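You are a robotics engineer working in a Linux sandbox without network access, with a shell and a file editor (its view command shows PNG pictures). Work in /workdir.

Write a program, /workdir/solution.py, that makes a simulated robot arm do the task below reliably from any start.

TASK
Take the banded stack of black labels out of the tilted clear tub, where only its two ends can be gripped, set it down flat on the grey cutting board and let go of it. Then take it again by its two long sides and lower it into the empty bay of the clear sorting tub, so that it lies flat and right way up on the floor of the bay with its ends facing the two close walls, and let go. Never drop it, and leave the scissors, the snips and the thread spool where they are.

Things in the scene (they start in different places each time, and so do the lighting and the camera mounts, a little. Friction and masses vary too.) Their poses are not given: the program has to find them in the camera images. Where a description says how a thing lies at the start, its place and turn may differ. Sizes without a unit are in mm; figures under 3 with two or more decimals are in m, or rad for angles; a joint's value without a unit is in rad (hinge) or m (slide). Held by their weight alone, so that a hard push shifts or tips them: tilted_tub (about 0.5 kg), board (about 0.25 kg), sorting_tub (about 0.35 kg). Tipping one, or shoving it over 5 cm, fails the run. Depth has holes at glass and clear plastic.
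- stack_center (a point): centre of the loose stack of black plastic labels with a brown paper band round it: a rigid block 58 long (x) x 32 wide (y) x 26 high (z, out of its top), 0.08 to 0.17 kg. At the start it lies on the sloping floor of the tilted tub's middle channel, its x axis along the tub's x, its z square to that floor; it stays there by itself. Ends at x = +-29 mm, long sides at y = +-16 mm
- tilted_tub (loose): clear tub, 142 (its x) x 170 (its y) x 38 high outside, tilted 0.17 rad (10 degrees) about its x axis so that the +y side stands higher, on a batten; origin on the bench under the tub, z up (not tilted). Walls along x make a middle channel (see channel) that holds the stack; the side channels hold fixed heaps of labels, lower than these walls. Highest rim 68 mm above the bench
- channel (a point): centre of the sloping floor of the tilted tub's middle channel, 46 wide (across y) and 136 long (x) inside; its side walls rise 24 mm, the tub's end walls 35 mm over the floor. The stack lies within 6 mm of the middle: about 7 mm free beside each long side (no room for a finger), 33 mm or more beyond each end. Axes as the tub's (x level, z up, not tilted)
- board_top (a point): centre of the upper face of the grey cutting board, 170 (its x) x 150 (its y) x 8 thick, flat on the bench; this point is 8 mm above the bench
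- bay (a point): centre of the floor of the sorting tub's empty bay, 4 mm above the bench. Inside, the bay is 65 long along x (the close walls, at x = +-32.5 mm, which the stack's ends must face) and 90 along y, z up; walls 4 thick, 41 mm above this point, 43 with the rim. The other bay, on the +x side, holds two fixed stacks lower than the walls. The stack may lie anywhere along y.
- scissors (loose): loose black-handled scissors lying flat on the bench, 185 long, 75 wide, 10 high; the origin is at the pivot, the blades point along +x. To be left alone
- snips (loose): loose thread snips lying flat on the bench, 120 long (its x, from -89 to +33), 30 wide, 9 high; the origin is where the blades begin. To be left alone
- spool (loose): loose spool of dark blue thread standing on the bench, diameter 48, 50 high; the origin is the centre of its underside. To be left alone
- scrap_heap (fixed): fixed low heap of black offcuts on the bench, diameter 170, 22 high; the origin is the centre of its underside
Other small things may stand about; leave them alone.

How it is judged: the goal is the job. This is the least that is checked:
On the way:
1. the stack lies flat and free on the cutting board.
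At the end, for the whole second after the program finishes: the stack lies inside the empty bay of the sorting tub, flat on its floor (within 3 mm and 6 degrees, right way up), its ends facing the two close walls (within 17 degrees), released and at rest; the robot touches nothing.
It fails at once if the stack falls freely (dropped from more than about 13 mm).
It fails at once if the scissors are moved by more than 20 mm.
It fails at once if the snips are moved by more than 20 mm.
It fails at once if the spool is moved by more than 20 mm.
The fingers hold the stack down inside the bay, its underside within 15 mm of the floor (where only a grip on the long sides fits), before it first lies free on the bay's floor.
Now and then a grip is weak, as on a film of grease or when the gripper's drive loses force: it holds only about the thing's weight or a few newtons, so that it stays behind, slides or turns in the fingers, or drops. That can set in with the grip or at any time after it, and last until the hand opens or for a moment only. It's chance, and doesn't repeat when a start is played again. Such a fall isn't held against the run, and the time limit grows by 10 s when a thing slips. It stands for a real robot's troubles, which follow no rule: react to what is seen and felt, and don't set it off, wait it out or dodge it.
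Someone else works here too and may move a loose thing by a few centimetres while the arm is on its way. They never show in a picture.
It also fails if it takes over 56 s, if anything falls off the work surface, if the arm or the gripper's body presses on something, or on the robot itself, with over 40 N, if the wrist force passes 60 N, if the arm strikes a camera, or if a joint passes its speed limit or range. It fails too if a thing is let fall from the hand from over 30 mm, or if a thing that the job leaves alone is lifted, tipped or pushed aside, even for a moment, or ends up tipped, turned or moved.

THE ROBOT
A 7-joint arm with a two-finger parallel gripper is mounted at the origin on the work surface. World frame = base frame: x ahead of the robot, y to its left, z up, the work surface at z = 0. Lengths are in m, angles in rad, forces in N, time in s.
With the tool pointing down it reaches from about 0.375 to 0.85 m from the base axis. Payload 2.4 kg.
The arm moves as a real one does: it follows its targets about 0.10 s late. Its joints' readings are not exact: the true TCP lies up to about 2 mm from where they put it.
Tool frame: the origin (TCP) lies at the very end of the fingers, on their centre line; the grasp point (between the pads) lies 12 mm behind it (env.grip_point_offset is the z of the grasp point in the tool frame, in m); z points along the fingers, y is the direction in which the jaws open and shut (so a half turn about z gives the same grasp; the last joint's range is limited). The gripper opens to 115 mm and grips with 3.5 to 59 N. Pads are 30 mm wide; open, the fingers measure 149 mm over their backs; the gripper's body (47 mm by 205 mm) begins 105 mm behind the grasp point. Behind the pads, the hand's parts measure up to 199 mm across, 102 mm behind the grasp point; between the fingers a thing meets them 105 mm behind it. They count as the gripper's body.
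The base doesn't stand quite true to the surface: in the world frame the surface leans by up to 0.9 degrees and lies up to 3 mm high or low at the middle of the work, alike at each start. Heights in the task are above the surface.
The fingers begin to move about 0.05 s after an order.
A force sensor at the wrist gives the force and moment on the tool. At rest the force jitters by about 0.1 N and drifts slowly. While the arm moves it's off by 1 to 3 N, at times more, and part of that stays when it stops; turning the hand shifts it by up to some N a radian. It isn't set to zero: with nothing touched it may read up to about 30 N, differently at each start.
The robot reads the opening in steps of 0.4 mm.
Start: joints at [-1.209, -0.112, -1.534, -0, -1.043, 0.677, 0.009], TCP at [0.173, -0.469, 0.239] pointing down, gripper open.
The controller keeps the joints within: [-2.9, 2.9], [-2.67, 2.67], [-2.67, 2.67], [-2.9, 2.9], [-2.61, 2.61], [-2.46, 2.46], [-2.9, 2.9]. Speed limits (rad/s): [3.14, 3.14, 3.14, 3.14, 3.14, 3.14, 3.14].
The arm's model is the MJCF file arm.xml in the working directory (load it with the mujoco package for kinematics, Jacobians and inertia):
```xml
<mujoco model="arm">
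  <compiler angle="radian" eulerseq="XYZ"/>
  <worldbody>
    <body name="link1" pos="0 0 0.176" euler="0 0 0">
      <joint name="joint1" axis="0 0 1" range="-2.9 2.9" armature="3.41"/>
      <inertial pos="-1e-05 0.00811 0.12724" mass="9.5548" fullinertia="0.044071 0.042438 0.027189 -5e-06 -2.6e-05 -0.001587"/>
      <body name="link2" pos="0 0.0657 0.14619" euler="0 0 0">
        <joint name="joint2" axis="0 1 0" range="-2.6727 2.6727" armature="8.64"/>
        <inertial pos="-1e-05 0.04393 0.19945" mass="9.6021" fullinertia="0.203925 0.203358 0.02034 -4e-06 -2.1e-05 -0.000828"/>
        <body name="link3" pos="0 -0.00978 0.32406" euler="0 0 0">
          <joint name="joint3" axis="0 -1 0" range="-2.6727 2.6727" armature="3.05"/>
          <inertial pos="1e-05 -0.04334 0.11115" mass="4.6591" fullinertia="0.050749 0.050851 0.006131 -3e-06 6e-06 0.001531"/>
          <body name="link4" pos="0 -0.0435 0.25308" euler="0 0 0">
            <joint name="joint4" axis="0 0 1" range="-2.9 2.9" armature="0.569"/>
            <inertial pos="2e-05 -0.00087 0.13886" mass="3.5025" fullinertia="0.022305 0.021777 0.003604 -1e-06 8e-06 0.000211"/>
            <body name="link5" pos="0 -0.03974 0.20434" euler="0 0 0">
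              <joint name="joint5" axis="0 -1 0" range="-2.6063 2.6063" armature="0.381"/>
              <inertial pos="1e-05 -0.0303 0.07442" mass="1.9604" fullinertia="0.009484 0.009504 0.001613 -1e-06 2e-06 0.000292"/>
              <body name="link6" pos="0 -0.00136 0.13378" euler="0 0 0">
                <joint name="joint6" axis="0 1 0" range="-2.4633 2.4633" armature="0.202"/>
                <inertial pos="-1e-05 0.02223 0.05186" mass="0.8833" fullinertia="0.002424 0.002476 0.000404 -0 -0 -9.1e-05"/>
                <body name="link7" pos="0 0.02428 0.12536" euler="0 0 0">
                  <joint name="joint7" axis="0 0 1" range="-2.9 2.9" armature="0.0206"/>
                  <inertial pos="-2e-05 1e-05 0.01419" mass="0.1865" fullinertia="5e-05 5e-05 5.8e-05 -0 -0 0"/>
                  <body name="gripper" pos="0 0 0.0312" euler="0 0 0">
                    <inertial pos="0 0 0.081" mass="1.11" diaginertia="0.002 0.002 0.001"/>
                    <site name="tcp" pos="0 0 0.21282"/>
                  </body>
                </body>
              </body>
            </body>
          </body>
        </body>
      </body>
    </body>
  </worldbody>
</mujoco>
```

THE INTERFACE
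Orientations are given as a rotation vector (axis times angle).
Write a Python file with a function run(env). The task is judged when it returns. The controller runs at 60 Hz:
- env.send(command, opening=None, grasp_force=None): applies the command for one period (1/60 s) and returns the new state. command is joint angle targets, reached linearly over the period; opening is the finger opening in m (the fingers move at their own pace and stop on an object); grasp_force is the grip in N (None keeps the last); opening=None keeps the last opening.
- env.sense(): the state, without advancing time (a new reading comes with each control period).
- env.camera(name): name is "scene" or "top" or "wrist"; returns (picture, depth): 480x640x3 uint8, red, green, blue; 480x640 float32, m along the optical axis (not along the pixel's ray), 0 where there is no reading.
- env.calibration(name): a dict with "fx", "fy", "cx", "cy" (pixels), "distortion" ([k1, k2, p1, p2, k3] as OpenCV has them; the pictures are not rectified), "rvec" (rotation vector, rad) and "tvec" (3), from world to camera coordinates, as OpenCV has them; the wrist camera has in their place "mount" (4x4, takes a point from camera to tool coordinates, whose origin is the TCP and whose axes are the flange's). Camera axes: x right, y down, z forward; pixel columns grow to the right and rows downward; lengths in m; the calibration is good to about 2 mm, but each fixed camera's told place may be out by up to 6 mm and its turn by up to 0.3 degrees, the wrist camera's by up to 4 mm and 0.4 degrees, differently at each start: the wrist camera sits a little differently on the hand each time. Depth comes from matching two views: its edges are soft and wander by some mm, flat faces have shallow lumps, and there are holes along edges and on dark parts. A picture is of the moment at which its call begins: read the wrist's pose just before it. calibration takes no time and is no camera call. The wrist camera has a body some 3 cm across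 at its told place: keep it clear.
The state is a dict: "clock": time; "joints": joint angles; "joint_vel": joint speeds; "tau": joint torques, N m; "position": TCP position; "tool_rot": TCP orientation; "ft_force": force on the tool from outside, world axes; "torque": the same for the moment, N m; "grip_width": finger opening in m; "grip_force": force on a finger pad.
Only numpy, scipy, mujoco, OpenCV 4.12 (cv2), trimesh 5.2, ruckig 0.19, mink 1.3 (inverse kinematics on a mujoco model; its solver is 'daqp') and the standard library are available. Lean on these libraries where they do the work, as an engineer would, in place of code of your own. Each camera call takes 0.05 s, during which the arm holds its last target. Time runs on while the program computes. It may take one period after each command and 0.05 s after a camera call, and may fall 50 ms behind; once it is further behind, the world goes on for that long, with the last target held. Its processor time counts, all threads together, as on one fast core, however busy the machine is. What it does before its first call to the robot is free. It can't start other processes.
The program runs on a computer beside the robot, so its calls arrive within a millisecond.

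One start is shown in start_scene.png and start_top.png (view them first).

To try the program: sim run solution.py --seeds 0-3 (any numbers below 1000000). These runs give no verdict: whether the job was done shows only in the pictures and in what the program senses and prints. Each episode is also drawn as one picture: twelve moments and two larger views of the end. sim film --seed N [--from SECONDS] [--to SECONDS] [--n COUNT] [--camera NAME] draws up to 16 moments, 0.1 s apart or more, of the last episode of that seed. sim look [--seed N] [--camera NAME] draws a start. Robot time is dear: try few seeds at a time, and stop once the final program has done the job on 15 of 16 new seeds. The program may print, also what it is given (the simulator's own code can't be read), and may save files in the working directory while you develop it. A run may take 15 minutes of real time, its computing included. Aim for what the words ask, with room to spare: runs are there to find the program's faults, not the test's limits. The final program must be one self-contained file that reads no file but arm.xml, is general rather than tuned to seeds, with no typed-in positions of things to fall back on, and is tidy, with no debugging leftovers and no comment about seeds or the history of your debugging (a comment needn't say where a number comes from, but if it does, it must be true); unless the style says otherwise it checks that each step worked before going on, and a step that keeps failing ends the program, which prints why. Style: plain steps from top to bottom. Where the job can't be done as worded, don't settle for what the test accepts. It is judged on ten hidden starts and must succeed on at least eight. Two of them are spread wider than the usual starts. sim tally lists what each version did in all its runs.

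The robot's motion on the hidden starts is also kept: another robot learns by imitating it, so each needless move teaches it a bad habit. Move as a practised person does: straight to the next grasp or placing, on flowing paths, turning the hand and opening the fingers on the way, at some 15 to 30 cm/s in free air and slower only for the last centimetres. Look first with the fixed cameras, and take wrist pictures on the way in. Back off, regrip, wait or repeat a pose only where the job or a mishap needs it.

View /workdir/start_scene.png

View /workdir/start_top.png

```bash
cd /workdir; ls -la; cat arm.xml | head -5; sim --help; nproc; python -V
```

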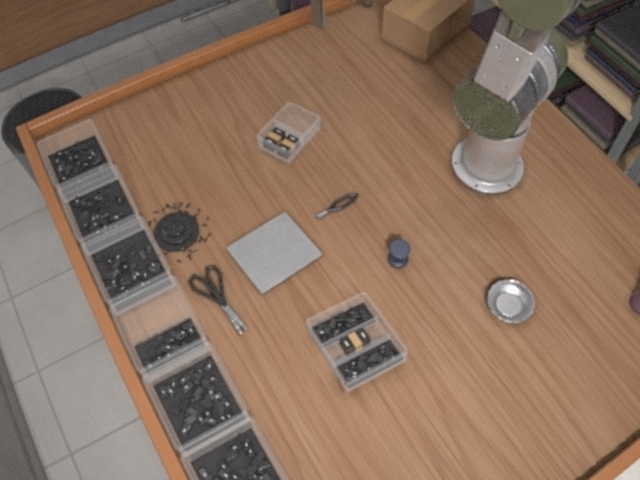

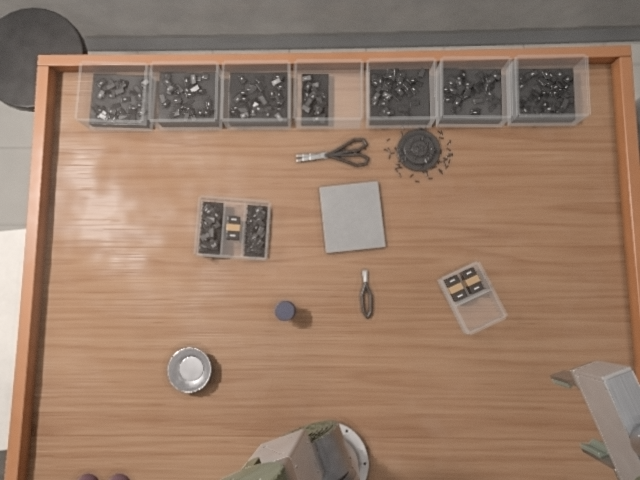

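```text
total 816
drwxr-xr-x  3 agent agent   4096 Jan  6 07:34 .
drwxr-xr-x 23 root  root    4096 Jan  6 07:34 ..
-rw-r--r--  1 agent agent   2429 Jan  1  1970 arm.xml
drwxr-xr-x  2 agent agent   4096 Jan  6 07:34 pics
-rw-r--r--  1 agent agent 443928 Jan  1  1970 start_scene.png
-rw-r--r--  1 agent agent 372406 Jan  1  1970 start_top.png
<mujoco model="arm">
  <compiler angle="radian" eulerseq="XYZ"/>
  <worldbody>
    <body name="link1" pos="0 0 0.176" euler="0 0 0">
      <joint name="joint1" axis="0 0 1" range="-2.9 2.9" armature="3.41"/>
usage: sim [-h] {run,look,film,tally} ...

positional arguments:
  {run,look,film,tally}

options:
  -h, --help            show this help message and exit
4
Python 3.13.15
```

```bash
cd /workdir; sim run --help; sim look --help; sim film --help; ls pics; 
mkdir -p d; cat > cap.py <<'E'
import numpy as np, pickle, os, time
def run(env):
    s=env.sense(); out={'s':s}
    for n in ('top','scene','wrist'):
        out[n]=(env.camera(n),env.calibration(n))
    k=len([f for f in os.listdir('d') if f.startswith('cap')])
    pickle.dump(out,open(f'd/cap{k}_{time.time_ns()%100000}.pkl','wb'))
    print(s); print(dir(env), env.grip_point_offset)
    for n in ('top','scene','wrist'): print(n,out[n][1])
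E
sim run cap.py --seeds 0; ls d
```

```text
usage: sim run [-h] [--seeds SEEDS] [--film] program

positional arguments:
  program

options:
  -h, --help     show this help message and exit
  --seeds SEEDS
  --film
usage: sim look [-h] [--seed SEED] [--camera CAMERA]

options:
  -h, --help       show this help message and exit
  --seed SEED
  --camera CAMERA
usage: sim film [-h] [--seed SEED] [--from START] [--to STOP] [--n N]
                [--camera CAMERA]

options:
  -h, --help       show this help message and exit
  --seed SEED
  --from START
  --to STOP
  --n N
  --camera CAMERA
seed 0: ran (1.45 s)
  peaks (forces smoothed over 0.04 s; joint_speed as a share of its limit): {'wrist_N': 1.15, 'joint_speed': 0.01}
  printed:
    {'clock': 0.0, 'joints': array([-1.20913290e+00, -1.06636030e-01, -1.54427994e+00, -2.30393191e-05,
           -1.04534188e+00,  6.76737598e-01,  8.80355096e-03]), 'joint_vel': array([-0.0069643 ,  0.01866484, -0.02826302,  0.00166357, -0.00913013,
            0.0089319 ,  0.00085352]), 'tau': array([ -0.17547761, -34.01554413,  39.07335353,  -4.00969265,
             2.70684775,   0.11493337,   0.06072917]), 'position': array([ 0.17068733, -0.46365858,  0.23001779]), 'tool_rot': array([-1.7884732 , -2.56453618, -0.01597885]), 'ft_force': array([ 2.32343976,  4.34311352, -7.26689813]), 'torque': array([ 0.1454324 , -0.15311058, -0.04781229]), 'grip_force': 0.0, 'grip_width': 0.11519199999999999}
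    ['Unreachable', '__class__', '__delattr__', '__dict__', '__dir__', '__doc__', '__eq__', '__format__', '__ge__', '__getattribute__', '__getstate__', '__gt__', '__hash__', '__init__', '__init_subclass__', '__le__', '__lt__', '__module__', '__ne__', '__new__', '__reduce__', '__reduce_ex__', '__repr__', '__setattr__', '__sizeof__', '__str__', '__subclasshook__', '__weakref__', 'calibration', 'camera', 'grip_point_offset', 'send', 'sense'] -0.0115
    top {'fx': 481.699937429356, 'fy': 481.699937429356, 'cx': 316.0245028466842, 'cy': 241.21266225057818, 'distortion': array([0.03216647, 0.        , 0.        , 0.        , 0.        ]), 'rvec': array([ 2.14840026, -2.16374831,  0.14457531]), 'tvec': array([0.002972  , 0.52365472, 1.12708032])}
    scene {'fx': 625.1433541850787, 'fy': 625.1433541850787, 'cx': 316.04111455776837, 'cy': 242.55135574737957, 'distortion': array([-0.15493967,  0.        ,  0.        ,  0.        ,  0.        ]), 'rvec': array([ 0.75880296,  2.8048392 , -0.75946689]), 'tvec': array([ 0.42606116, -0.20853076,  1.59981979])}
    wrist {'fx': 498.6349281399698, 'fy': 498.6349281399698, 'cx': 317.29035617141403, 'cy': 243.40389294038027, 'distortion': array([-0.05157699,  0.        ,  0.        ,  0.        ,  0.        ]), 'mount': array([[-2.22628347e-04,  9.72346400e-01,  2.33543204e-01,
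            -7.39612223e-02],
           [-9.99999503e-01,  1.03979554e-05, -9.96555013e-04,
             3.63098614e-03],
           [-9.71425052e-04, -2.33543310e-01,  9.72345915e-01,
            -1.93080227e-01],
           [ 0.00000000e+00,  0.00000000e+00,  0.00000000e+00,
             1.00000000e+00]])}
1 run
cap0_81767.pkl
```

```bash
cd /workdir; mv d/cap0* d/s0.pkl; sed -i '/print/d' cap.py; for i in 1 2 3 4 5 6 7; do sim run cap.py --seeds $i >/dev/null; mv d/cap* d/s$i.pkl; done; ls d pics
cat > v.py <<'E'
import pickle,cv2,numpy as np
ims=[]
for i in range(8):
    o=pickle.load(open(f'd/s{i}.pkl','rb')); ims.append(o['top'][0][0][:,:,::-1])
cv2.imwrite('a.png',np.vstack([np.hstack(ims[0:2]),np.hstack(ims[2:4])]))
cv2.imwrite('b.png',np.vstack([np.hstack(ims[4:6]),np.hstack(ims[6:8])]))
o=pickle.load(open(f'd/s0.pkl','rb'))
r=[]
for n in ('top','scene','wrist'):
    im,d=o[n][0]; lo,hi=np.percentile(d[d>0],[5,90])
    c=cv2.applyColorMap(np.clip((d-lo)/(hi-lo)*255,0,255).astype('u1'),cv2.COLORMAP_TURBO); c[d==0]=0
    r.append(np.hstack([im[:,:,::-1],c]))
cv2.imwrite('c.png',np.vstack(r))
E
python v.py
```

View /workdir/a.png

View /workdir/b.png

View /workdir/c.png

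```text
d:
s0.pkl
s1.pkl
s2.pkl
s3.pkl
s4.pkl
s5.pkl
s6.pkl
s7.pkl

pics:
```

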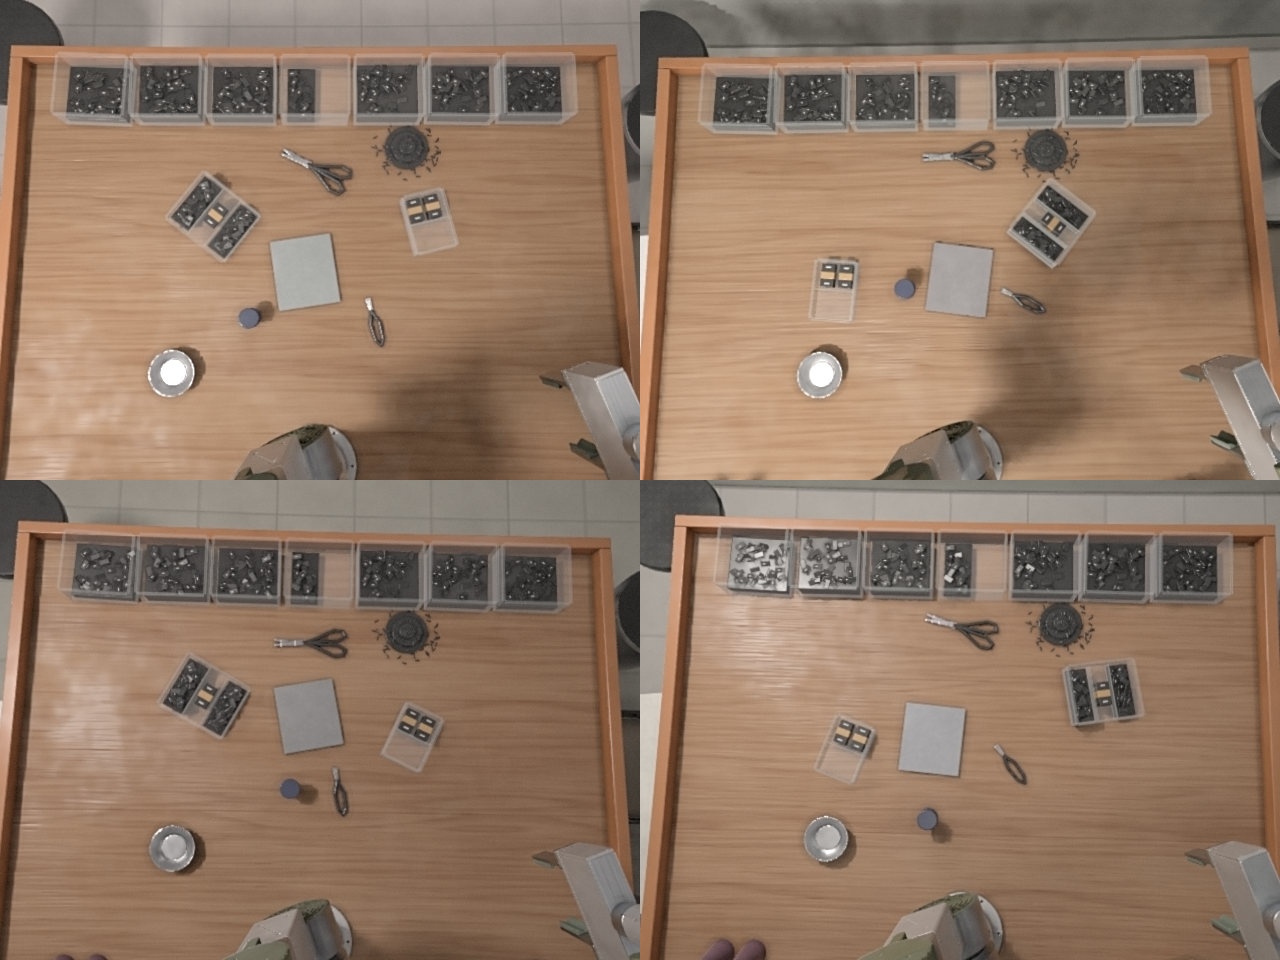

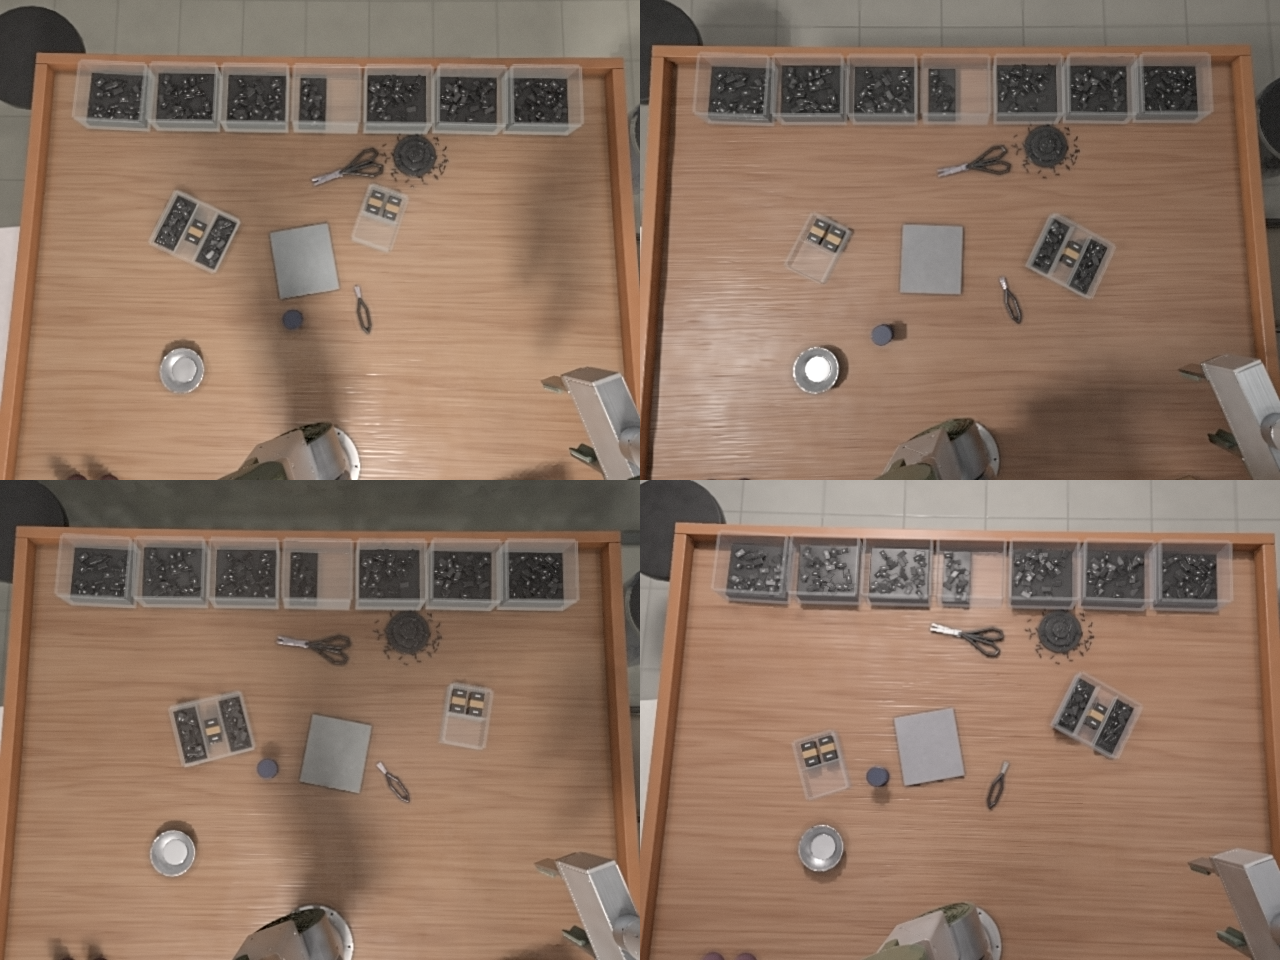

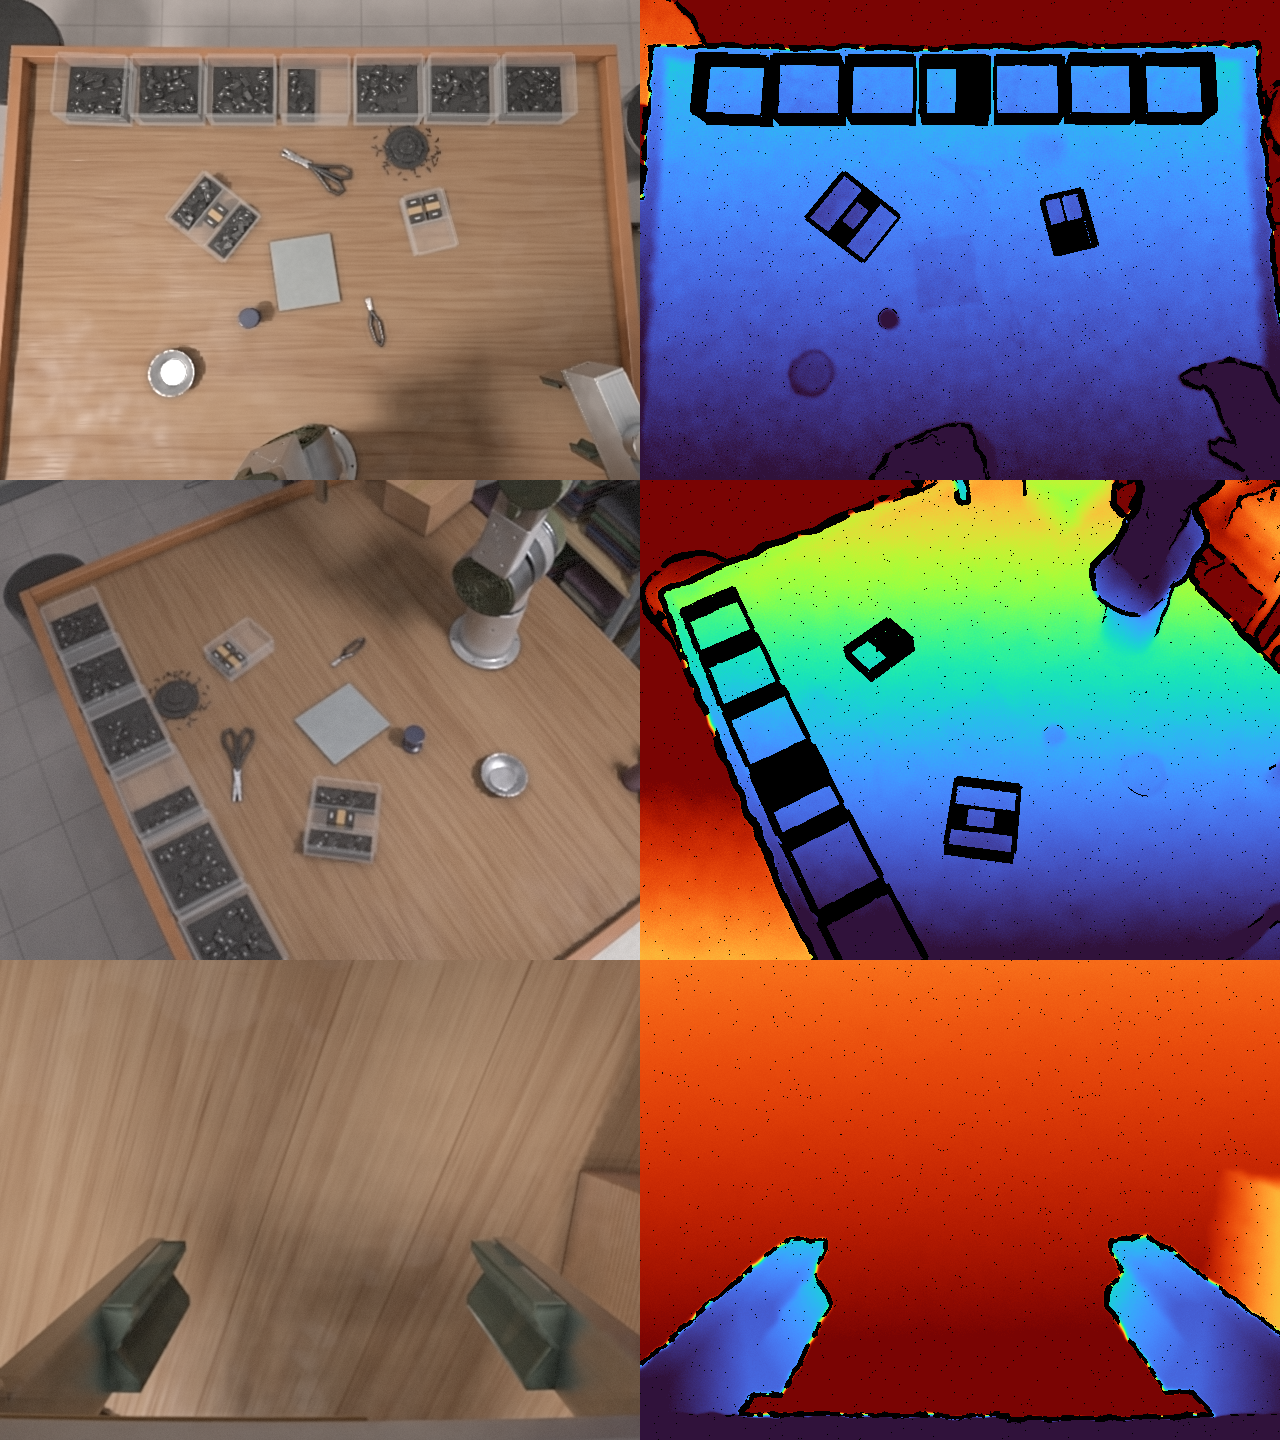

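```bash
cd /workdir; cat > v2.py <<'E'
import pickle,cv2,numpy as np
from scipy.spatial.transform import Rotation as Rot
def cloud(d,c):
    K=np.array([[c['fx'],0,c['cx']],[0,c['fy'],c['cy']],[0,0,1]])
    uv=np.stack(np.meshgrid(np.arange(640.),np.arange(480.)),-1).reshape(-1,1,2)
    xy=cv2.undistortPoints(uv,K,c['distortion']).reshape(480,640,2)
    p=np.dstack([xy,np.ones((480,640))])*d[...,None]
    R=Rot.from_rotvec(c['rvec']).as_matrix()
    return (p-c['tvec'])@R, -R.T@c['tvec']
rows=[]
for i in range(8):
    o=pickle.load(open(f'd/s{i}.pkl','rb'))
    for n in ('scene','top'):
        (im,d),c=o[n]; P,C=cloud(d,c)
        m=(d>0)&(P[...,0]>.25)&(P[...,0]<.8)&(abs(P[...,1])<.5)&(abs(P[...,2])<.03)
        Q=P[m]; w=np.ones(len(Q),bool)
        for t in (.01,.005,.004,.003):
            A=np.c_[Q[:,0]-.55,Q[:,1],np.ones(len(Q))]; k=np.linalg.lstsq(A[w],Q[w,2],rcond=None)[0]; r=Q[:,2]-A@k; w=abs(r)<t
        print(i,n,C.round(3),(k*1000).round(1),r[w].std().round(4))
    h=P[...,2]-((P[...,0]-.55)*k[0]+P[...,1]*k[1]+k[2])
    if i<3:
        cm=cv2.applyColorMap(np.clip((h+.005)/.07*255,0,255).astype('u1'),cv2.COLORMAP_TURBO); cm[d==0]=0
        rows.append(cv2.resize(np.hstack([im[160:330,150:480,::-1],cm[160:330,150:480]]),None,fx=2.6,fy=2.6,interpolation=cv2.INTER_NEAREST))
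cv2.imwrite('a.png',np.vstack(rows))
E
python v2.py
```

View /workdir/a.png

```text
0 scene [0.868 0.637 1.275] [0.4 1.4 3.6] 0.0017
0 top [0.373 0.004 1.185] [5.  0.2 5.1] 0.0016
1 scene [0.871 0.615 1.237] [ 4.6  0.6 -6.8] 0.0017
1 top [0.356 0.015 1.206] [5.  3.9 4.6] 0.0016
2 scene [0.887 0.643 1.261] [ 7.6  1.7 -5.6] 0.0017
2 top [0.367 0.032 1.212] [ 9.2 -1.1  8.8] 0.0016
3 scene [0.887 0.628 1.262] [ 5.4 -3.8  1.9] 0.0017
3 top [0.38  0.015 1.213] [ 5.3 -5.4  3.6] 0.0016
4 scene [0.884 0.653 1.262] [ 3.2 -0.9  4.7] 0.0017
4 top [0.357 0.002 1.21 ] [ 3.9 -2.3 -3.1] 0.0016
5 scene [0.874 0.625 1.261] [ 2.9 -4.6  3.1] 0.0017
5 top [0.366 0.027 1.197] [ 5.  -1.2 -0.1] 0.0016
6 scene [0.87  0.631 1.268] [ 9.4 -3.1  3.3] 0.0016
6 top [3.93e-01 1.00e-03 1.20e+00] [ 6.8 -6.7  5.5] 0.0016
7 scene [0.862 0.62  1.236] [ 2.1 -0.2  3.5] 0.0017
7 top [0.353 0.006 1.19 ] [ 9.  -2.3 -0.3] 0.0016
```

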